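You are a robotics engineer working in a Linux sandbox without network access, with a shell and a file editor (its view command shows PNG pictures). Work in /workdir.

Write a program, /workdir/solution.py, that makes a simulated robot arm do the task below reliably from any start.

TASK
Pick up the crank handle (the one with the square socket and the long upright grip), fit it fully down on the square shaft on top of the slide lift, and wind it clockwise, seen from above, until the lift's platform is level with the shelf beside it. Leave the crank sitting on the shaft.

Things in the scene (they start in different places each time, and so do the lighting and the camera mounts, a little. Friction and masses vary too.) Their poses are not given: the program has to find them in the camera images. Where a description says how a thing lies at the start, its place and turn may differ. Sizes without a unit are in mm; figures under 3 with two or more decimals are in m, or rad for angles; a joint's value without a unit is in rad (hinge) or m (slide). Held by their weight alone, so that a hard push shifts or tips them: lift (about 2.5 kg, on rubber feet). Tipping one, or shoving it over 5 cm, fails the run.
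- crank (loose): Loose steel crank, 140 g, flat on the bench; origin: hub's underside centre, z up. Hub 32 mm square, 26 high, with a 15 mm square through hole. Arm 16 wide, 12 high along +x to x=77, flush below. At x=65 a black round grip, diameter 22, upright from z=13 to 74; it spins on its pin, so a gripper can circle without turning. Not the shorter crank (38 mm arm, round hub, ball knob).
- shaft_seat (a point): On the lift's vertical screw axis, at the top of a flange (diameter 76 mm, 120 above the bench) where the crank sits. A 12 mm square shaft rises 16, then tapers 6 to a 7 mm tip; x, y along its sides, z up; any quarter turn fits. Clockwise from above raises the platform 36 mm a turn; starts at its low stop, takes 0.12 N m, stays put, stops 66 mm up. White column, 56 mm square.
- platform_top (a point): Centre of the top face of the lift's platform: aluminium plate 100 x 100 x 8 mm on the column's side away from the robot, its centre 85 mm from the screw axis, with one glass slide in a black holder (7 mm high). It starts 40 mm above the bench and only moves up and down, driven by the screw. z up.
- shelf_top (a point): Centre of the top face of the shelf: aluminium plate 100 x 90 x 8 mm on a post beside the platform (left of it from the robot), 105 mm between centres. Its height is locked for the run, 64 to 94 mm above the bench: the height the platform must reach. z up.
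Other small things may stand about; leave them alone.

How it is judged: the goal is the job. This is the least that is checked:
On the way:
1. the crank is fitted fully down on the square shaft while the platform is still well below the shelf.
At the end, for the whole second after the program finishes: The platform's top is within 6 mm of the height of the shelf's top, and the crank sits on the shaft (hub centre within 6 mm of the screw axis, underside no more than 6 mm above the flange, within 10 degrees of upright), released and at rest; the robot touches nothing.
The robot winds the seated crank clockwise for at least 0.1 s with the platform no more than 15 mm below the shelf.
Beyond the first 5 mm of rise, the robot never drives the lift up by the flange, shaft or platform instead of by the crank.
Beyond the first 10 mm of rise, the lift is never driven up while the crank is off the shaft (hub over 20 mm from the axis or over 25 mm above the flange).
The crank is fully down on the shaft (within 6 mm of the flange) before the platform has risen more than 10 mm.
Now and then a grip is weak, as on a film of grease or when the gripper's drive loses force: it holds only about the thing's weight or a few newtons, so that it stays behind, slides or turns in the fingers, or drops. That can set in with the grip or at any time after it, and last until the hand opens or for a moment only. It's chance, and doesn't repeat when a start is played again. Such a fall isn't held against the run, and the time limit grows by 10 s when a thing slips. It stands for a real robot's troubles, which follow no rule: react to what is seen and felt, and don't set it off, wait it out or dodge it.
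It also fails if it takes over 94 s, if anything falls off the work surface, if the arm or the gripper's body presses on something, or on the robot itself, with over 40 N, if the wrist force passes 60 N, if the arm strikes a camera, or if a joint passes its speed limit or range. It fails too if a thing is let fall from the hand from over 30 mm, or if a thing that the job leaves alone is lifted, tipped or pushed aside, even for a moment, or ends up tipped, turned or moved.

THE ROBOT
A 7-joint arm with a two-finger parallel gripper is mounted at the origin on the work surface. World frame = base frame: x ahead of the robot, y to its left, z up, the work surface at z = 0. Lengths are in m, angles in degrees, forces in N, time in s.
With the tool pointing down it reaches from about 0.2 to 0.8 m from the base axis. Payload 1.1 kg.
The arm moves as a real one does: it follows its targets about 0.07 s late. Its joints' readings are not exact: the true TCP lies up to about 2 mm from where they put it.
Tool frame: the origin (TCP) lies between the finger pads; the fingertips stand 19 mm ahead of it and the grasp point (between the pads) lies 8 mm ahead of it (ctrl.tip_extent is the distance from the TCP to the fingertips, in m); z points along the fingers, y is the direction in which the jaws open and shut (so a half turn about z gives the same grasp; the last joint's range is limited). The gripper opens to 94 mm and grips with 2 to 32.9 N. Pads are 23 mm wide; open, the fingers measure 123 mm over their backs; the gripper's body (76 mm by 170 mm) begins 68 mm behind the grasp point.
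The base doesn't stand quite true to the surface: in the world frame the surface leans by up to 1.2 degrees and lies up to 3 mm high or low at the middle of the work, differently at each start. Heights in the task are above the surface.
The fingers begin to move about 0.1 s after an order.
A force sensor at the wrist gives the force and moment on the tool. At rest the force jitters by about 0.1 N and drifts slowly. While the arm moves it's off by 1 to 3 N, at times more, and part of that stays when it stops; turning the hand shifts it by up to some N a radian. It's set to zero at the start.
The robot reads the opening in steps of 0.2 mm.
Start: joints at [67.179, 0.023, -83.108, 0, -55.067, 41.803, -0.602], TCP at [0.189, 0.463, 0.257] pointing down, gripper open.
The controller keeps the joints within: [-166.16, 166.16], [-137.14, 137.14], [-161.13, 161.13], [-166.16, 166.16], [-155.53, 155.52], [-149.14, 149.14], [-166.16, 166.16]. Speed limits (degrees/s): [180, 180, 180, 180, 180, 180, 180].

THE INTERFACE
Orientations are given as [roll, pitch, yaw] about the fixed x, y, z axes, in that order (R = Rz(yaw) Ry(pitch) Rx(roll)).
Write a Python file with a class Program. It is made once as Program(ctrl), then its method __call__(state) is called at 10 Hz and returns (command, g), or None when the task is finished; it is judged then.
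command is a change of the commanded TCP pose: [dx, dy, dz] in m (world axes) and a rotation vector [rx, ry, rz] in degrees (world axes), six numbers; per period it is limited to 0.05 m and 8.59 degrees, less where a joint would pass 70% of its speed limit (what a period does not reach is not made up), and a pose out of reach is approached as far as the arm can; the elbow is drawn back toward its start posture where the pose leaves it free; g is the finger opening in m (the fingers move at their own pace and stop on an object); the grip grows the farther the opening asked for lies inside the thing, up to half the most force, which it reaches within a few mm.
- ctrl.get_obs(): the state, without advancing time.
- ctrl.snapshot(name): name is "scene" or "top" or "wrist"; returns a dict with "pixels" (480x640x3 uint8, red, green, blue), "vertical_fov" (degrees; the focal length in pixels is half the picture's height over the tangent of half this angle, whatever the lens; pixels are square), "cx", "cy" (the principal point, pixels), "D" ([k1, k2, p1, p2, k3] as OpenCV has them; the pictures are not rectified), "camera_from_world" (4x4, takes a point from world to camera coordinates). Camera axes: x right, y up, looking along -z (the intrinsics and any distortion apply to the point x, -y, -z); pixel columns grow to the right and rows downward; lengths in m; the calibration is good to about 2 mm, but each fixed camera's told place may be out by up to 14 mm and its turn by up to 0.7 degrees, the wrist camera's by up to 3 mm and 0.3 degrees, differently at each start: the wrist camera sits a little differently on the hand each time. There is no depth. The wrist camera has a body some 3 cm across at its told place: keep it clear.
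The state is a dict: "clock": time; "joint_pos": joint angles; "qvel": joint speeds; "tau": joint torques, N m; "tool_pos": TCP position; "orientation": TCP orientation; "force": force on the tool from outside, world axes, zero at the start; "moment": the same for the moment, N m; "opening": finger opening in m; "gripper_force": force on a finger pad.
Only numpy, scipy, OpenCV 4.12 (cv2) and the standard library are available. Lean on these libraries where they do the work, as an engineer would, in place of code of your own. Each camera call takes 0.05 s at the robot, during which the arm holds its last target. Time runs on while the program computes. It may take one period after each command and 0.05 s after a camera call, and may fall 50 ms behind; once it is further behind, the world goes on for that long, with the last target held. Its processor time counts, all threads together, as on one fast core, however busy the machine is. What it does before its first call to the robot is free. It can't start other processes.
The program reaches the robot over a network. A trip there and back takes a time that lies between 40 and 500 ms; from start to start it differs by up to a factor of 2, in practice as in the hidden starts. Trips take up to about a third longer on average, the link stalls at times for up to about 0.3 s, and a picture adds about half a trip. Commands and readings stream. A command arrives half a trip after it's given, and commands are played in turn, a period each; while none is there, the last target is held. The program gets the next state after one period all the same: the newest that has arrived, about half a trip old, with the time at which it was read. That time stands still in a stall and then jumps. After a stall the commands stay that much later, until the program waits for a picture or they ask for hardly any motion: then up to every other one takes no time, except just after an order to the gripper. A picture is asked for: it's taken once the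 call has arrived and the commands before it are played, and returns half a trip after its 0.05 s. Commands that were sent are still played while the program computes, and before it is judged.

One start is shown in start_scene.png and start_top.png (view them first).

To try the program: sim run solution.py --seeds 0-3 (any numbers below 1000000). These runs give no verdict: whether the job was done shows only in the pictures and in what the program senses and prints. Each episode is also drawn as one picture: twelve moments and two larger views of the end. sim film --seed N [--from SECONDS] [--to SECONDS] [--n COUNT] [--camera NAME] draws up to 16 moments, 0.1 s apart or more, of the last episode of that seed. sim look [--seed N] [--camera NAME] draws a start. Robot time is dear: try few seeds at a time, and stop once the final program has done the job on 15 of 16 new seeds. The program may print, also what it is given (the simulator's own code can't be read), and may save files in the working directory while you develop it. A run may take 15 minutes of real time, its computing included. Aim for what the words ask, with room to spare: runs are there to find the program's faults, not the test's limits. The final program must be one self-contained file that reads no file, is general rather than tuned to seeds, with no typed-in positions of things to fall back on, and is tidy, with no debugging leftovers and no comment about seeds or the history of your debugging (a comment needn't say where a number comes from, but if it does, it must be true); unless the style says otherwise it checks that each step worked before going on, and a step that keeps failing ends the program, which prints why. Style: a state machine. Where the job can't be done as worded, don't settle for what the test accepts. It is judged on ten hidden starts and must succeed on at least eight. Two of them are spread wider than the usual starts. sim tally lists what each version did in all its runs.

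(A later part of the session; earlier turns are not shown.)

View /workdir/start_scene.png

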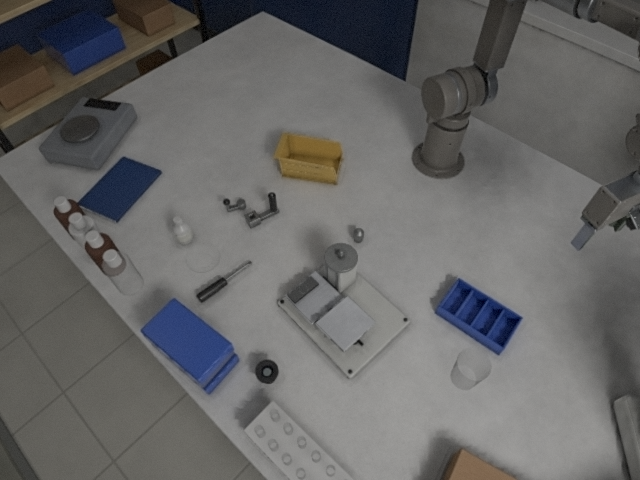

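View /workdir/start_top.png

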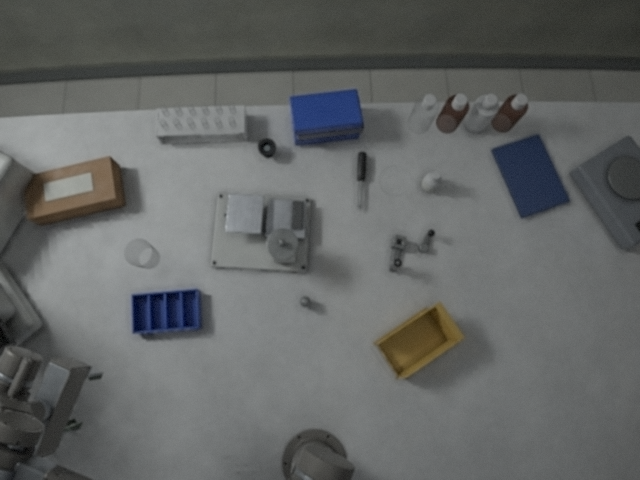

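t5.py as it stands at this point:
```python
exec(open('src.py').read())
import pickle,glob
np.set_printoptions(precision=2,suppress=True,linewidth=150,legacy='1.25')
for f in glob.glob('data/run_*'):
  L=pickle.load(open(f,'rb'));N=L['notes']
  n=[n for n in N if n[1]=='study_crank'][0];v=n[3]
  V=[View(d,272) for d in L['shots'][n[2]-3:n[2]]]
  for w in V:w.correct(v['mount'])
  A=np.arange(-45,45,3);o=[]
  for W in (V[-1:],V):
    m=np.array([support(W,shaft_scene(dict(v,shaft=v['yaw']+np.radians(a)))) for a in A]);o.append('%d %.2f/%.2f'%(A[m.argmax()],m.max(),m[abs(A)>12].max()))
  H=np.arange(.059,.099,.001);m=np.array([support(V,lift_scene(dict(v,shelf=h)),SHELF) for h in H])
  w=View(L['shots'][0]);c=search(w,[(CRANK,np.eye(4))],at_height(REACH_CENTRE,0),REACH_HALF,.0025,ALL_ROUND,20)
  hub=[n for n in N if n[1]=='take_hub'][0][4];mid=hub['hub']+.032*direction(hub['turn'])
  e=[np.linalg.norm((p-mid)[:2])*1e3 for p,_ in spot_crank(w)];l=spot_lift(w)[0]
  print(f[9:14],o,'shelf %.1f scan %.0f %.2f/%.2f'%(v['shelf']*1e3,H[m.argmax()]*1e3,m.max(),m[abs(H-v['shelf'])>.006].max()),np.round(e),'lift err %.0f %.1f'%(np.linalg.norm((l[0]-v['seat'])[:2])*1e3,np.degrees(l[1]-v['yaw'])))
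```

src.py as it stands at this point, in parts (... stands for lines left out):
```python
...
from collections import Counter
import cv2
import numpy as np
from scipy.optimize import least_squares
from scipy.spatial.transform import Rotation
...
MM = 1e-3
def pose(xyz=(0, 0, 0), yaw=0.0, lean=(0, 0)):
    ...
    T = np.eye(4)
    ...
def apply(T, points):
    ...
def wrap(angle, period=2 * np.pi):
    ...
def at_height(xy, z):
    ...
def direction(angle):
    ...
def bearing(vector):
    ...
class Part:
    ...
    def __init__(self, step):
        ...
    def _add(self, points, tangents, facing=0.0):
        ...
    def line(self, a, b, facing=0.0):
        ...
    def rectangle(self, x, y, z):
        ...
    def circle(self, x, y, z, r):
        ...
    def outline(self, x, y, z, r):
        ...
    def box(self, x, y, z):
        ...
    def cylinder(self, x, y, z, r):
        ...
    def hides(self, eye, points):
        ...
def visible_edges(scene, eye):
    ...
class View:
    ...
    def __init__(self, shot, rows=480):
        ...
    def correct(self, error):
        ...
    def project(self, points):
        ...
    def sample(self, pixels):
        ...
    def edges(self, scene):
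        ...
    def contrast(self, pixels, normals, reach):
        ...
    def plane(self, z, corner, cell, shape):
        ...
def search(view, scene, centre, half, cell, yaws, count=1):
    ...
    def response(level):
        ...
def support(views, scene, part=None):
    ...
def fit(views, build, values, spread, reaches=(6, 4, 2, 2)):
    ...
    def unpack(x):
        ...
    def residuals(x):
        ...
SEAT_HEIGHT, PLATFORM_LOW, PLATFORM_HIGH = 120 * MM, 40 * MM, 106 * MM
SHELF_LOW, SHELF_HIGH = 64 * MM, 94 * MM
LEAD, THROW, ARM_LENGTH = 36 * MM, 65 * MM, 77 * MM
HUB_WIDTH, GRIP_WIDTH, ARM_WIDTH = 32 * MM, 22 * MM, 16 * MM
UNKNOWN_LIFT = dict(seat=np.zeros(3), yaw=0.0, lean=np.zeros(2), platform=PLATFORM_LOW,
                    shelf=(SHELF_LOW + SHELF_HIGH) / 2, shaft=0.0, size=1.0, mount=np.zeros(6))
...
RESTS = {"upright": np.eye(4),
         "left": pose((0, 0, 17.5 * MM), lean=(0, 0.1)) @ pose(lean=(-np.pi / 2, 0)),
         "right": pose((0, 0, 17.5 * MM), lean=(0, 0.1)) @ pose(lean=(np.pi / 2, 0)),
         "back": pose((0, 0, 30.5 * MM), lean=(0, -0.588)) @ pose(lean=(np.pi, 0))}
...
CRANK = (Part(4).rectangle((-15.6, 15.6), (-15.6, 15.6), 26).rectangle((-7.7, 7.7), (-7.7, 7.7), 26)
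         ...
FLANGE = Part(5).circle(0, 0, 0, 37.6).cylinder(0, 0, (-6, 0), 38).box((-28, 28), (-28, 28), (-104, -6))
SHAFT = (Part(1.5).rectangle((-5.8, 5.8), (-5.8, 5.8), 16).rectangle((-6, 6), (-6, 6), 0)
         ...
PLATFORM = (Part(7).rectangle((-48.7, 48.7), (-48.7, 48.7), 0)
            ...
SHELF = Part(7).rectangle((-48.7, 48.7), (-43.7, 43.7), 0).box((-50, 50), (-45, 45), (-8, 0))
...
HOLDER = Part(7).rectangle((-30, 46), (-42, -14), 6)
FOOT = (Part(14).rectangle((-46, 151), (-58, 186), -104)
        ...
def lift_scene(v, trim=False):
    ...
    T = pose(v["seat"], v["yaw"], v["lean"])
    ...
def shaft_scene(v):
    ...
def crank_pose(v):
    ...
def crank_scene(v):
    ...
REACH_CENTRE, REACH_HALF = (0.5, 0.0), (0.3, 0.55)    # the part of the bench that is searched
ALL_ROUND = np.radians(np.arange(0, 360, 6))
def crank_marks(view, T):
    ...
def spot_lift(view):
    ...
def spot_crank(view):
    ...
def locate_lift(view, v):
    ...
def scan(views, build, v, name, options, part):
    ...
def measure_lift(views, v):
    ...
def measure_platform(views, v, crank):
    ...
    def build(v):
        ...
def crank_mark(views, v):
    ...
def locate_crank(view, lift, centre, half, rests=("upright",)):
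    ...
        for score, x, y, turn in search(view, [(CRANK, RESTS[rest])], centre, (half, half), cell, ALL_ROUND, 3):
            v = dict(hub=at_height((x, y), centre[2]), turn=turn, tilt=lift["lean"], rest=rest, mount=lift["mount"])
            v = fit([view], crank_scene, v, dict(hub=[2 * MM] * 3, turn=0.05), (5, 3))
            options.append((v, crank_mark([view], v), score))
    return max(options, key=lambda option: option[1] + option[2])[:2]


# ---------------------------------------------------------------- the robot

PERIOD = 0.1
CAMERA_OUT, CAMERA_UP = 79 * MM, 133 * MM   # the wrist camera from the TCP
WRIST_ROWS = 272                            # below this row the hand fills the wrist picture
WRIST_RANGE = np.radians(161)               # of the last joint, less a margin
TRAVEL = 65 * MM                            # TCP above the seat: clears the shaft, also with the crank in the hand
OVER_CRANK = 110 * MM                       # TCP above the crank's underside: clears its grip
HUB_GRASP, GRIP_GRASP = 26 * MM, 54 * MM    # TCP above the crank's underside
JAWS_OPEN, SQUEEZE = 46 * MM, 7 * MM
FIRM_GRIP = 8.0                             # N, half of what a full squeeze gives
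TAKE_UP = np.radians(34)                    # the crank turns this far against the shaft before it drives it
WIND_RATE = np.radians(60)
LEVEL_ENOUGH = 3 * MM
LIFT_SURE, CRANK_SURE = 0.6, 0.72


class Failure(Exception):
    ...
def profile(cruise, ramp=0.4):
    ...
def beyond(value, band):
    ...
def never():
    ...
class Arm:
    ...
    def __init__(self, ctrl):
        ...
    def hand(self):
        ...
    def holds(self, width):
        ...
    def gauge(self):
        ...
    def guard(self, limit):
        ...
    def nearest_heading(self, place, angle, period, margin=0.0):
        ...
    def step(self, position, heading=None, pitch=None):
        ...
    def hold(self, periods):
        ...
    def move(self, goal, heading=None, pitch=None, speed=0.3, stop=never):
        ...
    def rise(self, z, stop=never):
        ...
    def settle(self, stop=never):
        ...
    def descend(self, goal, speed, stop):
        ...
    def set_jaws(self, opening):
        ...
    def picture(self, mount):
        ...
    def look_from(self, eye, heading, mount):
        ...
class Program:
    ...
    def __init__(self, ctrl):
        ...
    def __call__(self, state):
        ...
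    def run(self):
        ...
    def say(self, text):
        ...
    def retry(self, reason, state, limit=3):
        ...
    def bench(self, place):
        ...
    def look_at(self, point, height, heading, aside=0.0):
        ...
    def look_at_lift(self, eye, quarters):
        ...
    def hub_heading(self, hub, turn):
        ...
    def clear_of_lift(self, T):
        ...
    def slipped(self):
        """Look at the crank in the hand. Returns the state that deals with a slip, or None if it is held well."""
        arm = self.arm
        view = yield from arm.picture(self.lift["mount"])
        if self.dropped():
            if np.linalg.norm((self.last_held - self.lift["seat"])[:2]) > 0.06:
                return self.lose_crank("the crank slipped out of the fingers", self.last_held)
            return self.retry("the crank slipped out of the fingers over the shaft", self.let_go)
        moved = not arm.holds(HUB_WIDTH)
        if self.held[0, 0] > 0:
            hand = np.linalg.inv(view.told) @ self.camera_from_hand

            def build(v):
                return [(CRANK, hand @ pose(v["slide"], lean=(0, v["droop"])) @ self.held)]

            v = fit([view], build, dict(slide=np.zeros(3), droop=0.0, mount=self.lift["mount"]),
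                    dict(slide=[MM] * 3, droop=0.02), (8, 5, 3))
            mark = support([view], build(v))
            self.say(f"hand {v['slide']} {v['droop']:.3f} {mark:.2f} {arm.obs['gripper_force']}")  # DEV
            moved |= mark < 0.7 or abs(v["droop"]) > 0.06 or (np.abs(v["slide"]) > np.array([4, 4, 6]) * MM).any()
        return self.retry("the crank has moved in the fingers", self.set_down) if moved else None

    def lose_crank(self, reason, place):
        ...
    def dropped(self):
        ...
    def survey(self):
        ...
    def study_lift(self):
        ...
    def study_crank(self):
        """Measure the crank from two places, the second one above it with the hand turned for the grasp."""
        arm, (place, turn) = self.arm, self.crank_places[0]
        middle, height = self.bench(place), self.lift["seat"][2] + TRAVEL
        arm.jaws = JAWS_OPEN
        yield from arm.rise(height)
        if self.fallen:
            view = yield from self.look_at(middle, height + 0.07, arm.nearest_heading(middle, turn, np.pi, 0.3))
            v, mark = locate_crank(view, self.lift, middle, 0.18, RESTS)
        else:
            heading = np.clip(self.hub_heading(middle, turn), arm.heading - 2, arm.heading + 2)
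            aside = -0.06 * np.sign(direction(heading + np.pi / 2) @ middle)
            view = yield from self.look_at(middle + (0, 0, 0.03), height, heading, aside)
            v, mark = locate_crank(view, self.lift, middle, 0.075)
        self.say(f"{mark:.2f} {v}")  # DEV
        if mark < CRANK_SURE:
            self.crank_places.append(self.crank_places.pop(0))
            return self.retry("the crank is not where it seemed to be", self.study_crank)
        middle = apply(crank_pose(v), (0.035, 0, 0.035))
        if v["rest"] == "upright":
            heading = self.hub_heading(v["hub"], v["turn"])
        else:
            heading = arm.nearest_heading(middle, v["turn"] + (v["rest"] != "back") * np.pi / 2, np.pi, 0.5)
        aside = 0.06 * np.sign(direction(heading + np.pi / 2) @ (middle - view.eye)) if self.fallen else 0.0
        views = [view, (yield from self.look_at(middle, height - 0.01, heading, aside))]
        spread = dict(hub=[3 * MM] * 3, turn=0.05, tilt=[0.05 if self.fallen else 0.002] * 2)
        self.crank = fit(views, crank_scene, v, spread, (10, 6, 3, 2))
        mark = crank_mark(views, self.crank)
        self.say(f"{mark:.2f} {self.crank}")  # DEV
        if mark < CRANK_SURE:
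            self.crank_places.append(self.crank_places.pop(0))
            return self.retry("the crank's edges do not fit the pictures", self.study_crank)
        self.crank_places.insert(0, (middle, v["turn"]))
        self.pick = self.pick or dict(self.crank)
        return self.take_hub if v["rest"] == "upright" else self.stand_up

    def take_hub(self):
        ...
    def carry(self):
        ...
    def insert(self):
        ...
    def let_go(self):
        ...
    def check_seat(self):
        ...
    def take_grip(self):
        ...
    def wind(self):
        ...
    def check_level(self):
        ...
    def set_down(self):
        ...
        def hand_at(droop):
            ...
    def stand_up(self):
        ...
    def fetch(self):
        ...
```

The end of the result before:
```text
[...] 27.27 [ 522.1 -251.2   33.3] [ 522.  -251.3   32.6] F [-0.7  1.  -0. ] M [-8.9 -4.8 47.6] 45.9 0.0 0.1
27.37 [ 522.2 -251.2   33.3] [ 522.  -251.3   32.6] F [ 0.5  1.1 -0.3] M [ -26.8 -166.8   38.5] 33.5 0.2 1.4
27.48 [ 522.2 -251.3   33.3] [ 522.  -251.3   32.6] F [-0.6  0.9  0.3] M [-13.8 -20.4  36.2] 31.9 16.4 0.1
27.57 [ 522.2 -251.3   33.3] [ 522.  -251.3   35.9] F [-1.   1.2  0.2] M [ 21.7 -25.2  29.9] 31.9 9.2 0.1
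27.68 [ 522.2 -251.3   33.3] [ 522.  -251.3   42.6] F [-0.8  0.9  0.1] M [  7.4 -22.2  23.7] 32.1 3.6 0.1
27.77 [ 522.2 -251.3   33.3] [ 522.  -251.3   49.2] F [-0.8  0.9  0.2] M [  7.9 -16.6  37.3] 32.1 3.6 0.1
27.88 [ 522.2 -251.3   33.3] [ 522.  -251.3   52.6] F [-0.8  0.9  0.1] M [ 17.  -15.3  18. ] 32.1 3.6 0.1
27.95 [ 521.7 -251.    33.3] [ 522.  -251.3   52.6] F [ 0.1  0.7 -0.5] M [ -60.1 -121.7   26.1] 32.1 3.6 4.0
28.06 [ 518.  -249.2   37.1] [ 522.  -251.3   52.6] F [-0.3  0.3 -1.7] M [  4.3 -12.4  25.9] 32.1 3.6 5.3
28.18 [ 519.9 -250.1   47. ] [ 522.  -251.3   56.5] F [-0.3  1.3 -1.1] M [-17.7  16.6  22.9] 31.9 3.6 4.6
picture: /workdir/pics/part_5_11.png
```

```bash
cd /workdir; python3 - <<'E'
import pickle,glob,cv2,numpy as np
for f in glob.glob('data/run_*'):
    L=pickle.load(open(f,'rb'))
    print(f[9:14],[n[1][5:].replace('0.00','') for n in L['notes'] if n[1].startswith('hand')][:2])
L=pickle.load(open('data/run_3caac.pkl','rb'))
I=[n[2]-1 for n in L['notes'] if n[1].startswith('hand')]
cv2.imwrite('m.png',np.hstack([cv2.resize(L['shots'][i]['pixels'][:320,200:450,::-1],None,fx=2,fy=2) for i in I[:3]]))
E
```

View /workdir/m.png

```text
87c6b []
b25b8 ['[ 04  01 -08] 1 0.95 16.379015129059553', '[-05 -07 -37] 8 0.98 16.405766643583775']
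df3df ['[ 01  0.     -03] 0.026 0.97 16.380086336284876', '[ 04 -01 -06] 0.019 0.98 16.37964296154678']
0e03e ['[-03 -01 -11] -0 0.97 16.407272438518703', '[-03 -0.     -05] 1 0.97 16.407488049007952']
d1467 []
3caac ['[27 07 02] -0.046 0.47 16.44987490028143', '[ 09 -08 -01] 0.014 0.96 16.4096282695391']
a1d32 ['[-07 -01 -01] 0.023 0.92 16.42084389925003', '[ 03 -02 -1 ] 3 0.96 16.420655474066734']
506ed ['[ 12  04 -06] -0 0.97 16.404728309598795', '[-04  02 -35] 5 0.85 16.395173957571387']
a4988 ['[ 01 -02 -09] -1 0.96 16.4139394324593', '[ 02 -01 -1 ] -2 0.99 16.413567914205487']
17887 ['[-05 -02 -03] 3 0.98 16.42995811533183', '[-05 -02 -01] 4 0.99 16.4297319855541']
cfb2d ['[-03 -04 -26] 0.015 0.92 16.42957567004487', '[ 07  01 -14] 0.013 0.96 16.42937209981028']
3cbd9 ['[ 04 -08 -01] 6 0.94 16.384972147643566', '[ 1  -0.     -02] 3 0.94 16.382728591561317']
27dc6 ['[01 0.     06] 0.017 0.96 16.427544057369232', '[ 11  0.     -0.    ] -2 0.96 16.427345350384712']
e2a83 []
9d9ef ['[-03 -02 -0.    ] 3 0.92 16.421699986676686', '[-06 -04 -15] 0.010 0.92 16.370782256126404']
dc4df ['[-09 -02 -06] 0.017 0.91 16.33981098420918', '[-07 -05 -2 ] 3 0.95 16.35434092953801']
979af ['[13 01 04] 1 0.93 16.419295454397798', '[ 27 -18  23] -1 0.96 16.4190414827317']
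fdd7d ['[-0.     -06  35] 0.032 0.94 16.40576339821564', '[ 05 -06  27] 0.020 0.92 16.405735339794774']
81fa1 ['[-05 -06 -26] 3 0.93 16.43332205247134', '[-03 -05 -2 ] 2 0.96 16.433253488503397']
```

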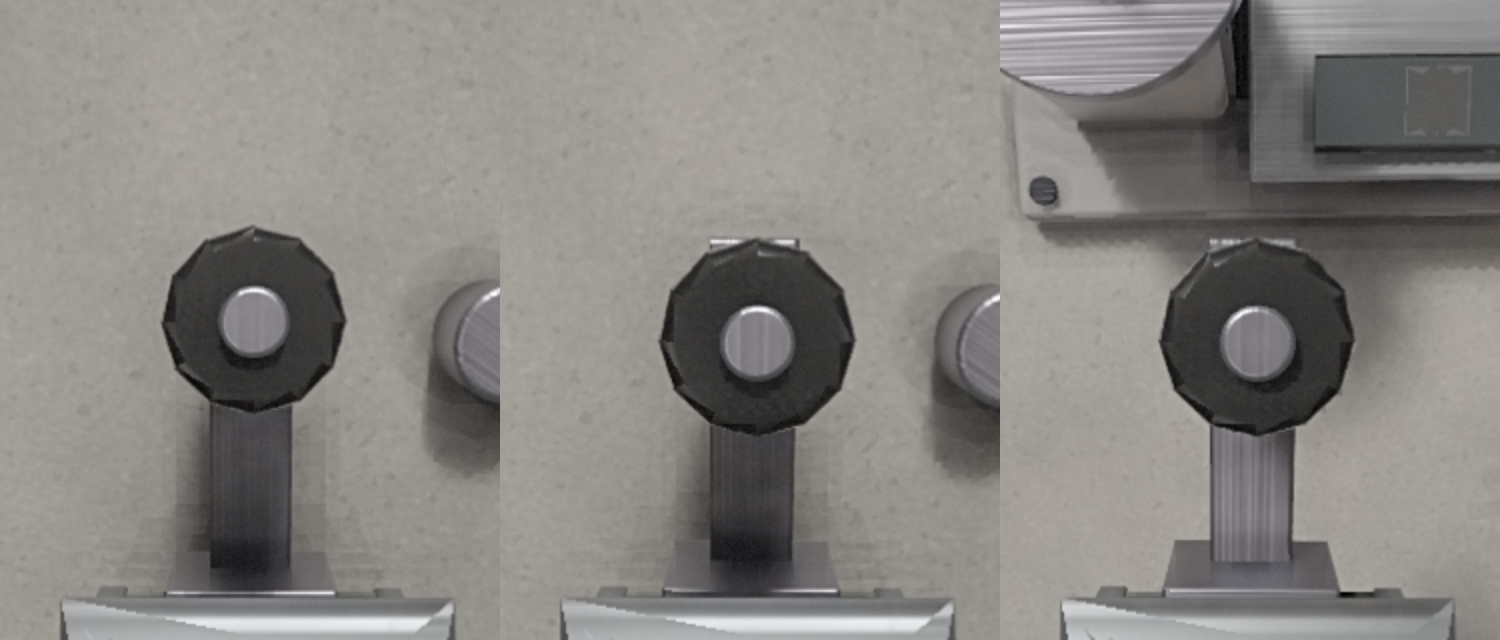

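```bash
cd /workdir; python3 - <<'E'
s=open('src.py').read()
def rep(a,b,n=1):
    global s
    assert s.count(a)>=1,a
    s=s.replace(a,b)
a=s.index("            hand = np.linalg.inv(view.told)");b=s.index('        return self.retry("the crank has moved')
s=s[:a]+'''            hand = np.linalg.inv(view.told) @ self.camera_from_hand
            v, mark = measure_slip(view, hand, self.held, self.lift["mount"])
            self.say(f"hand {v['slide']} {v['droop']:.3f} {mark:.2f} {arm.obs['gripper_force']}")  # DEV
            moved |= mark < CRANK_SURE or abs(v["droop"]) > 0.07 or (np.abs(v["slide"]) > (4 * MM, 4 * MM, 7 * MM)).any()
'''+s[b:]
rep('''

# ---------------------------------------------------------------- the robot
''','''

def measure_slip(view, hand, held, mount):
    """How far the crank has slid and drooped from its pose held in the hand, and the support that the result has."""
    def build(v):
        return [(CRANK, hand @ pose(v["slide"], lean=(0, v["droop"])) @ held)]

    starts = [dict(slide=np.array([0, 0, z * MM]), droop=droop, mount=mount)
              for z in (-4, -2, 0, 2, 4) for droop in np.arange(-0.03, 0.091, 0.015)]
    starts = sorted(starts, key=lambda v: support([view], build(v)))[-2:]
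    options = [fit([view], build, v, dict(slide=[MM] * 3, droop=0.02), (8, 5, 3)) for v in starts]
    return max(((v, support([view], build(v))) for v in options), key=lambda option: option[1])


# ---------------------------------------------------------------- the robot
''')
rep("FIRM_GRIP = 8.0                             # N, half of what a full squeeze gives","FIRM_GRIP = 12.0                            # N; a full squeeze gives 16")
rep('''seemed to be", self.study_crank)''','''seemed to be", self.study_crank, 4)''')
rep('''        """Look at the crank in the hand. Returns the state that deals with a slip, or None if it is held well."""''','''        """Check the crank in the hand. Returns the state that deals with a slip, or None if it is held well.

        The camera sees the crank only if its arm points to the camera's side; else the opening has to do.
        """''')
open('src.py','w').write(s)
E
grep -v '# DEV' src.py > solution.py; cat > t6.py <<'E'
exec(open('solution.py').read())
import pickle,glob,time
np.set_printoptions(precision=4,suppress=True,legacy='1.25')
H=lambda st:(lambda a:(setattr(a,'obs',st),a.hand())[1])(Arm.__new__(Arm))
for k in ('3caac','df3df','506ed','fdd7d'):
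  L=pickle.load(open(f'data/run_{k}.pkl','rb'));N=L['notes']
  if L['shots'][1]['st']['clock']>1.5: continue
  cfh=View(L['shots'][1]).told@H(L['shots'][1]['st'])
  for n in N:
    if n[1]=='carry': held=np.linalg.inv(H([s for s,_,_ in L['steps'] if s['clock']==n[0]][0]))@crank_pose(n[4])
    if n[1].startswith('hand'):
      w=View(L['shots'][n[2]-1],272);w.correct(n[3]['mount']);t=time.process_time();v,m=measure_slip(w,np.linalg.inv(w.told)@cfh,held,n[3]['mount']);print(k,v['slide'],'%.3f %.2f'%(v['droop'],m),'%.2fs'%(time.process_time()-t))
E
python3 t6.py; awk 'length>120{print FILENAME": "FNR": "length}' solution.py; sed -n '/^# -* the robot/,$p' solution.py
```

```text
3caac [ 0.0011 -0.001  -0.003 ] 0.079 0.95 0.08s
3caac [ 0.0009 -0.0008 -0.0005] 0.013 0.96 0.08s
3caac [ 0.0005 -0.0008  0.0001] 0.022 0.98 0.08s
3caac [ 0.0005 -0.0008  0.    ] 0.023 0.96 0.08s
df3df [-0.0003  0.      0.0002] 0.036 0.98 0.08s
df3df [ 0.0004 -0.0001 -0.0005] 0.021 0.98 0.08s
df3df [-0.0001  0.      0.    ] 0.031 0.93 0.08s
506ed [-0.0003  0.0004  0.0014] 0.034 0.97 0.08s
506ed [-0.0003  0.0002 -0.0037] 0.003 0.86 0.09s
506ed [-0.0001  0.0001 -0.0022] 0.004 0.94 0.09s
506ed [-0.0003  0.     -0.0024] 0.006 0.91 0.09s
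fdd7d [-0.0017 -0.0006  0.006 ] 0.072 0.94 0.09s
fdd7d [-0.0017 -0.0006  0.0062] 0.072 0.96 0.09s
fdd7d [-0.0001 -0.0002  0.0027] 0.037 0.93 0.09s
fdd7d [ 0.0001 -0.0003  0.0026] 0.034 0.93 0.09s
fdd7d [-0.0003 -0.0003  0.0028] 0.041 0.90 0.09s
solution.py: 683: 121
solution.py: 889: 121
# ---------------------------------------------------------------- the robot

PERIOD = 0.1
CAMERA_OUT, CAMERA_UP = 79 * MM, 133 * MM   # the wrist camera from the TCP
WRIST_ROWS = 272                            # below this row the hand fills the wrist picture
WRIST_RANGE = np.radians(161)               # of the last joint, less a margin
TRAVEL = 65 * MM                            # TCP above the seat: clears the shaft, also with the crank in the hand
OVER_CRANK = 110 * MM                       # TCP above the crank's underside: clears its grip
HUB_GRASP, GRIP_GRASP = 26 * MM, 54 * MM    # TCP above the crank's underside
JAWS_OPEN, SQUEEZE = 46 * MM, 7 * MM
FIRM_GRIP = 12.0                            # N; a full squeeze gives 16
TAKE_UP = np.radians(34)                    # the crank turns this far against the shaft before it drives it
WIND_RATE = np.radians(60)
LEVEL_ENOUGH = 3 * MM
LIFT_SURE, CRANK_SURE = 0.6, 0.72


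class Failure(Exception):
    pass


def profile(cruise, ramp=0.4):
    """Shares of a path, one a period, for a move of cruise seconds at full speed that ramps in and out."""
    ramp = min(ramp, max(cruise, 2 * PERIOD))
    speed = np.convolve(np.ones(max(1, int(np.ceil(cruise / PERIOD)))), np.ones(round(ramp / PERIOD) + 1))
    return np.cumsum(speed) / speed.sum()


def beyond(value, band):
    return value - np.clip(value, -band, band)


def never():
    return False


class Arm:
    """Moves, as generators of commands.

    The hand's heading is the direction of the side that carries the camera; a positive pitch lowers that side.
    """

    def __init__(self, ctrl):
        self.ctrl = ctrl
        self.obs = ctrl.get_obs()
        self.position = np.array(self.obs["tool_pos"])
        self.rotation = Rotation.from_matrix(self.hand()[:3, :3])
        self.heading, self.pitch = bearing(self.hand()[:, 0]), 0.0
        self.jaws = self.obs["opening"]
        self.stopped_at = None      # the TCP's height when a descent last met something

    def hand(self):
        """The hand's measured pose: at the TCP, x toward the camera's side, z back along the fingers."""
        T = pose(self.obs["tool_pos"])
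        T[:3, :3] = Rotation.from_euler("xyz", self.obs["orientation"], degrees=True).as_matrix() * (-1, 1, -1)
        return T

    def holds(self, width):
        return abs(self.obs["opening"] - width) < 3 * MM

    def gauge(self):
        """A function that gives the force on the tool, counted from now."""
        zero = np.array(self.obs["force"])
        return lambda: self.obs["force"] - zero

    def guard(self, limit):
        """A function that tells whether the force on the tool has changed by more than limit."""
        force = self.gauge()
        return lambda: np.linalg.norm(force()) > limit

    def nearest_heading(self, place, angle, period, margin=0.0):
        """Of angle and its repeats at period, the nearest to the present heading that the wrist allows at place."""
        options = wrap(angle) + period * np.arange(-4, 5)
        options = options[np.abs(options - bearing(place)) <= WRIST_RANGE - margin]
        return options[np.argmin(np.abs(options - self.heading))] if len(options) else None

    def step(self, position, heading=None, pitch=None):
        """The command that takes the target to this pose."""
        self.heading = self.heading if heading is None else heading
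        self.pitch = self.pitch if pitch is None else pitch
        rotation = Rotation.from_euler("yz", (self.pitch, self.heading))
        command = np.r_[position - self.position, (rotation * self.rotation.inv()).as_rotvec(degrees=True)]
        self.position, self.rotation = np.array(position), rotation
        return command, self.jaws

    def hold(self, periods):
        for _ in range(periods):
            yield self.step(self.position)

    def move(self, goal, heading=None, pitch=None, speed=0.3, stop=never):
        """Go straight to goal. Like the moves below, returns False if stop() cut it short."""
        start, angles = self.position, np.array([self.heading, self.pitch])
        turn = np.array([self.heading if heading is None else heading, self.pitch if pitch is None else pitch]) - angles
        cruise = max(np.linalg.norm(goal - start) / speed, np.linalg.norm(turn * (1, 2)) / np.radians(80))
        for share in profile(cruise) if cruise > 0 else ():
            if stop():
                return False
            yield self.step(start + share * (goal - start), *(angles + share * turn))
        return True

    def rise(self, z, stop=never):
        return (yield from self.move(at_height(self.position, max(z, self.position[2])), speed=0.2, stop=stop))

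    def settle(self, stop=never):
        """Wait until the readings show the arm at rest at its target."""
        for _ in range(15):
            if stop():
                return False
            if np.linalg.norm(self.obs["tool_pos"] - self.position) < 3 * MM and np.abs(self.obs["qvel"]).max() < 1:
                break
            yield from self.hold(1)
        return True

    def descend(self, goal, speed, stop):
        """Go down to goal from right above it, steering out the arm's sideways error; back off when stopped."""
        top, trim = self.position[2], np.zeros(3)
        for share in profile((top - goal[2]) / speed):
            if stop():
                break
            trim += 0.1 * np.clip(at_height(goal - self.obs["tool_pos"], 0), -MM, MM)
            yield self.step(at_height(goal, top + share * (goal[2] - top)) + trim)
        if (yield from self.settle(stop)):
            return True
        self.stopped_at = self.obs["tool_pos"][2]
        yield self.step(at_height(self.position, self.stopped_at))
        return False

    def set_jaws(self, opening):
        """Order an opening and wait until the fingers are there or have stopped on something."""
        before, self.jaws = self.obs["opening"], opening
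        for _ in range(20):
            last = self.obs
            yield from self.hold(1)
            now = self.obs["opening"]
            still = self.obs["clock"] > last["clock"] + PERIOD / 2 and abs(now - last["opening"]) < 0.3 * MM
            if abs(now - opening) < 1.5 * MM or (still and abs(now - before) > 2 * MM):
                break

    def picture(self, mount):
        """A wrist picture from rest. If the arm has fallen short of its target, carry on from where it is."""
        yield from self.hold(2)
        view = View(self.ctrl.snapshot("wrist"), WRIST_ROWS)
        view.correct(mount)
        self.obs = self.ctrl.get_obs()
        rotation = Rotation.from_matrix(self.hand()[:3, :3])
        if (np.linalg.norm(self.obs["tool_pos"] - self.position) > 8 * MM
                or (rotation * self.rotation.inv()).magnitude() > 0.035):
            self.position, self.rotation = np.array(self.obs["tool_pos"]), rotation
            self.heading += wrap(bearing(self.hand()[:, 0]) - self.heading)
        return view

    def look_from(self, eye, heading, mount):
        yield from self.move(eye - CAMERA_OUT * direction(heading) - (0, 0, CAMERA_UP), heading)
        return (yield from self.picture(mount))


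class Program:
    """The state machine. Each state is a generator of commands that returns the next state, or None at the end."""

    def __init__(self, ctrl):
        self.ctrl, self.arm = ctrl, Arm(ctrl)
        self.lift, self.crank = dict(UNKNOWN_LIFT), None
        self.lift_places, self.crank_places = [], []
        self.pick = None            # the crank as it first lay: a free place on the bench
        self.held = None            # the crank's pose in the hand
        self.last_held = None       # where the crank was when it was last felt in the hand
        self.camera_from_hand = self.seat_view = None
        self.fallen = self.wound = False
        self.tries = Counter()
        self.machine = self.run()

    def __call__(self, state):
        self.arm.obs = state
        return next(self.machine, None)

    def run(self):
        state = self.survey
        try:
            while state:
                self.say(state.__name__)
                state = yield from state()
        except Failure as reason:
            self.say(f"giving up: {reason}")

    def say(self, text):
        print(f"{self.arm.obs['clock']:5.1f} s  {text}")

    def retry(self, reason, state, limit=3):
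        self.tries[reason] += 1
        if self.tries[reason] > limit:
            raise Failure(reason)
        self.say(reason)
        return state

    # ------------------------------------------------------------ helpers

    def bench(self, place):
        """The point of the bench under place, from the way the lift stands on it."""
        v = self.lift
        dx, dy = place[:2] - v["seat"][:2]
        return at_height(place, v["seat"][2] - SEAT_HEIGHT + v["lean"][0] * dy - v["lean"][1] * dx)

    def look_at(self, point, height, heading, aside=0.0):
        """A picture with the TCP at height and point in the middle of the rows that the hand leaves free."""
        height += CAMERA_UP
        eye = point + 0.08 * (height - point[2]) * direction(heading) + aside * direction(heading + np.pi / 2)
        return (yield from self.arm.look_from(at_height(eye, height), heading, self.lift["mount"]))

    def look_at_lift(self, eye, quarters):
        """A picture from eye, given from the seat in the lift's axes, with the hand turned against the lift."""
        v = self.lift
        heading = np.clip(v["yaw"] + quarters * np.pi / 2, bearing(v["seat"]) - 2.3, bearing(v["seat"]) + 2.3)
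        return (yield from self.arm.look_from(apply(pose(v["seat"], v["yaw"]), eye), heading, v["mount"]))

    def hub_heading(self, hub, turn):
        """Jaws across the hub, with the crank's arm under the camera if the wrist can turn that far."""
        heading = self.arm.nearest_heading(hub, turn, 2 * np.pi)
        return self.arm.nearest_heading(hub, turn, np.pi) if heading is None else heading

    def clear_of_lift(self, T):
        """Whether the gripper's body, with the hand at pose T, keeps off the lift's column and plates."""
        body = apply(T, np.mgrid[-38:38:5j, -85:85:9j, 60:100:3j].reshape(3, -1).T * MM)
        x, y, z = apply(np.linalg.inv(pose(self.lift["seat"], self.lift["yaw"])), body).T / MM
        column = (np.hypot(x, y) < 44) & (z < 4) | (np.hypot(x, y) < 14) & (z < 26)
        shelf = (np.abs(x - 85) < 54) & (np.abs(y - 105) < 49) & (z < (self.lift["shelf"] - SEAT_HEIGHT) / MM + 4)
        return not (column | shelf).any()

    def slipped(self):
        """Check the crank in the hand. Returns the state that deals with a slip, or None if it is held well.

        The camera sees the crank only if its arm points to the camera's side; else the opening has to do.
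        """
        arm = self.arm
        view = yield from arm.picture(self.lift["mount"])
        if self.dropped():
            if np.linalg.norm((self.last_held - self.lift["seat"])[:2]) > 0.06:
                return self.lose_crank("the crank slipped out of the fingers", self.last_held)
            return self.retry("the crank slipped out of the fingers over the shaft", self.let_go)
        moved = not arm.holds(HUB_WIDTH)
        if self.held[0, 0] > 0:
            hand = np.linalg.inv(view.told) @ self.camera_from_hand
            v, mark = measure_slip(view, hand, self.held, self.lift["mount"])
            moved |= mark < CRANK_SURE or abs(v["droop"]) > 0.07 or (np.abs(v["slide"]) > (4 * MM, 4 * MM, 7 * MM)).any()
        return self.retry("the crank has moved in the fingers", self.set_down) if moved else None

    def lose_crank(self, reason, place):
        """Plan to search the bench around place, then across it, then toward where the crank came from."""
        heading = self.arm.heading
        self.fallen = True
        self.crank_places = [(place, heading), (place, heading + np.pi / 2), ((place + self.pick["hub"]) / 2, heading)]
        return self.retry(reason, self.study_crank)

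    def dropped(self):
        """Whether the fingers have closed past the hub; until they do, notes where the crank is."""
        if self.arm.obs["opening"] < HUB_WIDTH - 3 * MM:
            return True
        self.last_held = apply(self.arm.hand() @ self.held, (THROW / 2, 0, 0))
        return False

    # ------------------------------------------------------------ states

    def survey(self):
        """Find the lift and the crank roughly, from overhead."""
        view = View(self.ctrl.snapshot("top"))
        self.camera_from_hand = View(self.ctrl.snapshot("wrist")).told @ self.arm.hand()
        self.lift_places, self.crank_places = spot_lift(view), spot_crank(view)
        yield from self.arm.hold(1)
        return self.study_lift

    def study_lift(self):
        """Measure the lift from three sides, which also calibrates the wrist camera's mount."""
        seat, yaw = self.lift_places[0]
        self.lift = dict(UNKNOWN_LIFT, seat=seat, yaw=yaw)
        yield from self.arm.rise(0.25)
        views = [(yield from self.look_at_lift((0.0, 0.075, 0.265), 1))]
        self.lift, score = locate_lift(views[0], self.lift)
        if score < 0.25:
            self.lift_places.append(self.lift_places.pop(0))
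            return self.retry("the lift is not where it seemed to be", self.study_lift, 2)
        views.append((yield from self.look_at_lift((0.07, -0.02, 0.26), 0)))
        views.append((yield from self.look_at_lift((0.02, -0.03, TRAVEL + CAMERA_UP), -1)))
        self.lift = measure_lift(views, self.lift)
        mark = min(support(views, lift_scene(self.lift), part) for part in (FLANGE, PLATFORM, SHELF))
        if mark < LIFT_SURE:
            return self.retry("the lift's edges do not fit the pictures", self.study_lift, 1)
        return self.study_crank

    def study_crank(self):
        """Measure the crank from two places, the second one above it with the hand turned for the grasp."""
        arm, (place, turn) = self.arm, self.crank_places[0]
        middle, height = self.bench(place), self.lift["seat"][2] + TRAVEL
        arm.jaws = JAWS_OPEN
        yield from arm.rise(height)
        if self.fallen:
            view = yield from self.look_at(middle, height + 0.07, arm.nearest_heading(middle, turn, np.pi, 0.3))
            v, mark = locate_crank(view, self.lift, middle, 0.18, RESTS)
        else:
            heading = np.clip(self.hub_heading(middle, turn), arm.heading - 2, arm.heading + 2)
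            aside = -0.06 * np.sign(direction(heading + np.pi / 2) @ middle)
            view = yield from self.look_at(middle + (0, 0, 0.03), height, heading, aside)
            v, mark = locate_crank(view, self.lift, middle, 0.075)
        if mark < CRANK_SURE:
            self.crank_places.append(self.crank_places.pop(0))
            return self.retry("the crank is not where it seemed to be", self.study_crank, 4)
        middle = apply(crank_pose(v), (0.035, 0, 0.035))
        if v["rest"] == "upright":
            heading = self.hub_heading(v["hub"], v["turn"])
        else:
            heading = arm.nearest_heading(middle, v["turn"] + (v["rest"] != "back") * np.pi / 2, np.pi, 0.5)
        aside = 0.06 * np.sign(direction(heading + np.pi / 2) @ (middle - view.eye)) if self.fallen else 0.0
        views = [view, (yield from self.look_at(middle, height - 0.01, heading, aside))]
        spread = dict(hub=[3 * MM] * 3, turn=0.05, tilt=[0.05 if self.fallen else 0.002] * 2)
        self.crank = fit(views, crank_scene, v, spread, (10, 6, 3, 2))
        mark = crank_mark(views, self.crank)
        if mark < CRANK_SURE:
            self.crank_places.append(self.crank_places.pop(0))
            return self.retry("the crank's edges do not fit the pictures", self.study_crank)
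        self.crank_places.insert(0, (middle, v["turn"]))
        self.pick = self.pick or dict(self.crank)
        return self.take_hub if v["rest"] == "upright" else self.stand_up

    def take_hub(self):
        arm, hub = self.arm, self.crank["hub"]
        heading = arm.heading + wrap(self.crank["turn"] - arm.heading, np.pi)
        grasp = hub + (0, 0, HUB_GRASP)
        if not self.clear_of_lift(pose(grasp, heading)):
            return self.retry("the crank stands too near the lift for a grasp on its hub", self.fetch, 2)
        yield from arm.move(at_height(hub, arm.position[2]), heading)
        yield from arm.move(grasp + (0, 0, 0.035), speed=0.2)
        yield from arm.settle()
        if not (yield from arm.descend(grasp, 0.04, arm.guard(8))):
            return self.retry("the fingers met something on the way down to the hub", self.study_crank)
        yield from arm.set_jaws(HUB_WIDTH - SQUEEZE)
        if not arm.holds(HUB_WIDTH):
            yield from arm.set_jaws(JAWS_OPEN)
            return self.retry("the fingers missed the hub", self.study_crank)
        self.held, self.last_held = np.linalg.inv(arm.hand()) @ crank_pose(self.crank), hub
        return self.carry

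    def carry(self):
        """Take the crank to just above the shaft, checking it off the bench, short of the lift, and on arrival."""
        arm, seat = self.arm, self.lift["seat"]
        heading = arm.nearest_heading(seat, self.lift["shaft"], np.pi / 2, 0.4)
        away = at_height(arm.position - seat, 0)
        beside = seat + away * min(1, 0.15 / np.linalg.norm(away)) + (0, 0, TRAVEL - 5 * MM)
        above = seat - self.held[0, 3] * direction(heading) + (0, 0, 31 * MM - self.held[2, 3])
        yield from arm.rise(arm.position[2] + 0.02, self.dropped)
        if remedy := (yield from self.slipped()):
            return remedy
        if arm.obs["gripper_force"] < FIRM_GRIP:
            return self.retry("the grip on the hub is weak", self.set_down)
        yield from arm.rise(beside[2], self.dropped)
        yield from arm.move(beside, heading, stop=self.dropped)
        if remedy := (yield from self.slipped()):
            return remedy
        yield from arm.move(above, speed=0.2, stop=self.dropped)
        return (yield from self.slipped()) or self.insert

    def insert(self):
        """Lower the socket over the shaft until the crank lies on the flange."""
        arm, seat = self.arm, self.lift["seat"]
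        goal = at_height(arm.position, seat[2] - self.held[2, 3] + 0.5 * MM)
        if not (yield from arm.descend(goal, 0.018, arm.guard(8))) and arm.stopped_at > goal[2] + 8 * MM:
            if arm.holds(HUB_WIDTH):
                return self.retry("the crank does not go down on the shaft", self.set_down, 2)
        return self.let_go

    def let_go(self):
        self.crank["turn"] = self.arm.heading + bearing(self.held[:, 0])
        yield from self.arm.set_jaws(JAWS_OPEN)
        return self.check_seat

    def check_seat(self):
        """Look whether the crank sits fully down on the shaft, and where it points."""
        arm, seat = self.arm, self.lift["seat"]
        yield from arm.rise(seat[2] + OVER_CRANK)
        middle = seat + 0.03 * direction(self.crank["turn"]) + (0, 0, 0.04)
        self.seat_view = yield from self.look_at(middle, seat[2] + OVER_CRANK, arm.heading)
        v, mark = locate_crank(self.seat_view, self.lift, seat, 0.02)
        if mark < CRANK_SURE:
            return self.lose_crank("the crank is not on the shaft", seat)
        self.crank = v
        if v["hub"][2] - seat[2] > 5 * MM:
            return self.retry("the crank sits high on the shaft", self.take_hub, 2)
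        return self.check_level if self.wound else self.take_grip

    def take_grip(self):
        arm = self.arm
        grasp = apply(crank_pose(self.crank), (THROW, 0, GRIP_GRASP))
        heading = arm.nearest_heading(self.lift["seat"], self.crank["turn"], np.pi, 0.3)
        yield from arm.move(at_height(grasp, arm.position[2]), heading)
        if not (yield from arm.descend(grasp, 0.07, arm.guard(8))):
            return self.retry("the fingers met something on the way down to the grip", self.check_seat)
        yield from arm.set_jaws(GRIP_WIDTH - SQUEEZE)
        if not arm.holds(GRIP_WIDTH):
            yield from arm.set_jaws(JAWS_OPEN)
            return self.retry("the fingers missed the grip", self.check_seat)
        return self.wind

    def wind(self):
        """Circle the grip about the screw by the angle that the rise needs, yielding to sideways and upward forces."""
        arm, v, start = self.arm, self.lift, self.crank["turn"]
        rise = v["shelf"] - v["platform"]
        sense = np.sign(rise)
        shaft = v["shaft"] - 2 * np.pi * (v["platform"] - PLATFORM_LOW) / LEAD
        taken_up = wrap(sense * (shaft - start) - 0.25, np.pi / 2) + 0.25
        sweep = 2 * np.pi * abs(rise) / LEAD + max(TAKE_UP - taken_up, 0)
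        axis = pose(at_height(v["seat"], arm.position[2]), lean=v["lean"])
        axis[2, 3] -= (axis[:3, :3] @ direction(start))[2] * THROW - 0.5 * MM
        force, radius, give = arm.gauge(), THROW - 0.5 * MM, np.zeros(3)
        self.wound = True
        # The last few degrees go back, to unload the crank before it is let go.
        for swept in np.r_[sweep * profile(sweep / WIND_RATE, 0.6), sweep - np.radians([0, 0, 2, 4, 6, 7])]:
            if not arm.holds(GRIP_WIDTH) or np.linalg.norm(force()) > 22:
                self.say("the grip slipped or jammed")
                break
            outward = direction(bearing(arm.obs["tool_pos"] - v["seat"]))
            pull = beyond(force() @ outward, 1.0)
            radius = np.clip(radius + 0.015 * MM * pull, THROW - 3 * MM, THROW + 2 * MM)
            give += 0.015 * MM * pull * outward + (0, 0, 0.03 * MM * beyond(force()[2], 1.5))
            give = np.clip(give, -3 * MM, 3 * MM)
            self.crank["turn"] = start - sense * swept
            yield arm.step(apply(axis, radius * direction(self.crank["turn"])) + give)
        yield from arm.set_jaws(JAWS_OPEN)
        return self.check_seat

    def check_level(self):
        """Look slantwise across the platform and the shelf, where a step between them shows best."""
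        side = 1 if self.arm.heading > self.lift["yaw"] else -1
        view = yield from self.look_at_lift((-0.03, 0.055 + 0.02 * side, 0.265), side)
        v, mark = measure_platform([view, self.seat_view], self.lift, self.crank)
        if mark < LIFT_SURE:
            return self.retry("the platform's edges do not fit the pictures", self.check_seat, 2)
        self.lift = v
        self.say(f"platform {v['platform'] / MM:.1f} mm, shelf {v['shelf'] / MM:.1f} mm")
        if abs(v["platform"] - v["shelf"]) > LEVEL_ENOUGH:
            return self.retry("the platform is not level yet", self.take_grip)
        self.say("done")
        return None

    # ------------------------------------------------------------ states that recover from a slip

    def set_down(self):
        """Put the crank back on the bench, along an arc about its arm's end that lays it flat however it hangs."""
        arm = self.arm
        low = arm.position[2] < self.lift["seat"][2]
        place = self.crank if low else self.pick
        hub, turn = place["hub"], place["turn"]
        heading = bearing(hub) + np.clip(wrap(turn + bearing(self.held[:, 0]) - bearing(hub)), -WRIST_RANGE, WRIST_RANGE)
        along = direction(heading + bearing(self.held[:, 0]))
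        pads = HUB_GRASP - 8 * MM

        def hand_at(droop):
            c, s = np.cos(droop), np.sin(droop)
            return hub + (ARM_LENGTH * (1 - c) + pads * s) * along + (0, 0, ARM_LENGTH * s + pads * c + 6 * MM)

        if low:
            droop = np.arcsin(np.clip((arm.position[2] - hub[2] - HUB_GRASP) / ARM_LENGTH, 0, 1))
        else:
            droop = np.pi / 2
            yield from arm.rise(self.lift["seat"][2] + OVER_CRANK + 0.015, self.dropped)
            yield from arm.move(at_height(hand_at(droop), arm.position[2]), heading, stop=self.dropped)
            yield from arm.move(hand_at(droop) + (0, 0, 0.025), speed=0.2, stop=self.dropped)
        yield from arm.move(hand_at(droop), speed=0.04, stop=self.dropped)
        pressed = arm.guard(35)
        for share in profile(droop * ARM_LENGTH / 0.05):
            if self.dropped() or pressed():
                break
            yield arm.step(hand_at(droop * (1 - share)))
        yield from arm.set_jaws(JAWS_OPEN)
        return self.lose_crank("the crank had to be put down", self.last_held)

    def stand_up(self):
        """Swing a fallen crank past its balance and let it settle upright.

        On its side it is held by the end of its grip and tipped about its hub's lower edge;
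        on its back it is held by the end of its arm and turned about its hub.
        """
        arm, T, floor = self.arm, crank_pose(self.crank), self.crank["hub"][2]
        if self.crank["rest"] == "back":
            toward, swing, width = T[:3, 0], np.radians(48), ARM_WIDTH
            pads, pivot = apply(T, (66 * MM, 0, -2 * MM)), apply(T, (0, 0, 13 * MM))
        else:
            toward, swing, width = T[:3, 2], np.radians(36), GRIP_WIDTH
            pads = at_height(apply(T, (THROW, 0, 58 * MM)), floor + 19 * MM)
            pivot = at_height(apply(T, (THROW, 0, 0)), floor)
        heading = arm.heading + wrap(bearing(toward) - arm.heading, np.pi)
        swing *= np.sign(direction(heading) @ toward)
        hinge = pose(pivot, heading)
        hand = np.linalg.inv(hinge) @ pose(pads, heading) @ pose(lean=(0, swing)) @ pose((0, 0, 8 * MM))
        shares = np.r_[0, profile(2 * abs(swing) / np.radians(32))]
        path = [hinge @ pose((0, 0, 3 * MM * share), lean=(0, -2 * swing * share)) @ hand for share in shares]
        if not all(map(self.clear_of_lift, path)):
            raise Failure("the fallen crank lies too near the lift to be stood up")
        grasp = path[0][:3, 3]
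        yield from arm.move(at_height(grasp, arm.position[2]), heading, swing)
        yield from arm.move(grasp + (0, 0, 0.035), speed=0.2)
        yield from arm.settle()
        if (yield from arm.descend(grasp, 0.04, arm.guard(8))):
            yield from arm.set_jaws(width - SQUEEZE)
            pressed = arm.guard(25)
            for share, T in zip(shares, path):
                if pressed() or arm.obs["opening"] < width - 3 * MM:
                    break
                yield arm.step(T[:3, 3], pitch=swing * (1 - 2 * share))
            yield from arm.set_jaws(JAWS_OPEN + 0.02)
        yield from arm.rise(floor + OVER_CRANK + 0.02)
        yield from arm.move(at_height(arm.position, self.lift["seat"][2] + TRAVEL), pitch=0.0)
        return self.lose_crank("the crank had fallen over", pivot)

    def fetch(self):
        """Carry an upright crank by the top of its grip from beside the lift back to where it first lay."""
        arm, seat = self.arm, self.lift["seat"]
        grasp = apply(crank_pose(self.crank), (THROW, 0, 72 * MM))
        heading = arm.nearest_heading(grasp, bearing(grasp - seat), np.pi, 0.3)
        if not self.clear_of_lift(pose(grasp, heading)):
            raise Failure("the crank stands too near the lift to be reached")
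        yield from arm.move(at_height(grasp, max(arm.position[2], grasp[2] + 0.04)), heading)
        if not (yield from arm.descend(grasp, 0.07, arm.guard(8))):
            return self.study_crank
        yield from arm.set_jaws(GRIP_WIDTH - SQUEEZE)
        goal = apply(crank_pose(self.pick), (THROW, 0, 73 * MM))
        height = seat[2] + 0.1
        yield from arm.rise(height)
        yield from arm.move(at_height(goal, height))
        yield from arm.move(goal + (0, 0, 0.02), speed=0.2)
        yield from arm.descend(goal, 0.04, arm.guard(8))
        yield from arm.set_jaws(JAWS_OPEN)
        return self.lose_crank("the crank had to be moved", goal)
```

```bash
cd /workdir; python3 - <<'E'
s=open('src.py').read()
def rep(a,b,n=1):
    global s
    assert s.count(a)>=1,a
    s=s.replace(a,b)
a=s.index("    starts = [dict(slide");b=s.index("\n\n# ---------------------------------------------------------------- the robot")
s=s[:a]+'''    v = fit([view], build, dict(slide=np.zeros(3), droop=0.0, mount=mount), dict(slide=[MM] * 3, droop=0.02), (8, 5, 3))
    return v, support([view], build(v))
'''+s[b:]
rep('''            moved |= mark < CRANK_SURE or abs(v["droop"]) > 0.07 or (np.abs(v["slide"]) > (4 * MM, 4 * MM, 7 * MM)).any()
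''','''            slid = (np.abs(v["slide"]) > (4 * MM, 4 * MM, 7 * MM)).any()
            moved = moved or slid or mark < CRANK_SURE or abs(v["droop"]) > 0.07
''')
rep('''        heading = bearing(hub) + np.clip(wrap(turn + bearing(self.held[:, 0]) - bearing(hub)), -WRIST_RANGE, WRIST_RANGE)
        along = direction(heading + bearing(self.held[:, 0]))
''','''        in_hand = bearing(self.held[:, 0])
        heading = bearing(hub) + np.clip(wrap(turn - in_hand - bearing(hub)), -WRIST_RANGE, WRIST_RANGE)
        along = direction(heading + in_hand)
''')
rep('''        goal = apply(crank_pose(self.pick)''','''        if not arm.holds(GRIP_WIDTH):
            yield from arm.set_jaws(JAWS_OPEN)
            return self.retry("the fingers missed the grip", self.study_crank)
        goal = apply(crank_pose(self.pick)''')
rep('''            return self.study_crank
        yield from arm.set_jaws(GRIP''','''            return self.retry("the fingers met something on the way down to the grip", self.study_crank)
        yield from arm.set_jaws(GRIP''')
rep('''    def take_hub(self):
''','''    def take_hub(self):
        """Close the jaws on the hub's sides, which leaves the socket free and fixes the crank's turn in the hand."""
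''')
rep('''    def take_grip(self):
''','''    def take_grip(self):
        """Close the jaws on the spinning grip, across the crank's arm."""
''')
rep('''    def let_go(self):
''','''    def let_go(self):
        """Open the jaws over the shaft."""
''')
rep('''        taken_up = wrap(''','''        # How far the crank is already turned against the shaft; it tends to stay somewhat ahead.
        taken_up = wrap(''')
rep("LIFT_SURE, CRANK_SURE = 0.6, 0.72","LIFT_SURE, CRANK_SURE = 0.6, 0.72           # least marks at which a fit is believed")
open('src.py','w').write(s)
E
grep -v '# DEV' src.py > solution.py; wc -l solution.py; awk 'length>120' solution.py
cat > fin.sh <<'E'
sim run solution.py --seeds $1 | sed 's/peaks.*limit)://' | grep -v -e printed -e ' s  [a-z]*_[a-z_]*$' -e 's  survey' -e 's  carry' -e 's  insert' -e 's  wind$'
E
sh fin.sh 100-107
```

```text
975 solution.py
seed 100: ran (45.47 s, 1.11 s of it while the program computed)
   {'wrist_N': 10.6, 'joint_speed': 0.55}
     43.9 s  platform 90.8 mm, shelf 92.3 mm
     43.9 s  done
seed 101: ran (65.03 s, 2.48 s of it while the program computed)
   {'wrist_N': 9.56, 'joint_speed': 0.46}
     18.9 s  the crank slipped out of the fingers
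     28.6 s  the grip on the hub is weak
     29.4 s  the crank had to be put down
     63.4 s  platform 70.9 mm, shelf 71.6 mm
     63.4 s  done
seed 102: ran (65.03 s, 1.77 s of it while the program computed)
   {'wrist_N': 18.8, 'joint_speed': 0.45}
     20.6 s  the crank has moved in the fingers
     28.9 s  the crank had to be put down
     63.4 s  platform 82.6 mm, shelf 83.4 mm
     63.4 s  done
seed 103: ran (44.97 s, 1.11 s of it while the program computed)
   {'wrist_N': 11.05, 'joint_speed': 0.6}
     43.4 s  platform 89.7 mm, shelf 90.3 mm
     43.4 s  done
seed 104: ran (51.98 s, 1.9 s of it while the program computed)
   {'wrist_N': 13.09, 'joint_speed': 0.49}
     17.2 s  the crank slipped out of the fingers
     50.4 s  platform 72.3 mm, shelf 73.4 mm
     50.4 s  done
seed 105: ran (42.83 s, 1.07 s of it while the program computed)
   {'wrist_N': 9.41, 'joint_speed': 0.49}
     41.2 s  platform 71.4 mm, shelf 73.8 mm
     41.2 s  done
seed 106: ran (49.62 s, 1.25 s of it while the program computed)
   {'wrist_N': 13.18, 'joint_speed': 0.51}
     47.9 s  platform 92.5 mm, shelf 92.0 mm
     47.9 s  done
seed 107: ran (42.53 s, 1.12 s of it while the program computed)
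   {'wrist_N': 11.72, 'joint_speed': 0.48}
     40.9 s  platform 78.2 mm, shelf 78.5 mm
     40.9 s  done
seed 100 drawn, picture: /workdir/pics/film_60_100.png
seed 101 drawn, picture: /workdir/pics/film_60_101.png
seed 102 drawn, picture: /workdir/pics/film_60_102.png
seed 103 drawn, picture: /workdir/pics/film_60_103.png
seed 104 drawn, picture: /workdir/pics/film_60_104.png
seed 105 drawn, picture: /workdir/pics/film_60_105.png
seed 106 drawn, picture: /workdir/pics/film_60_106.png
seed 107 drawn, picture: /workdir/pics/film_60_107.png
8 run
```

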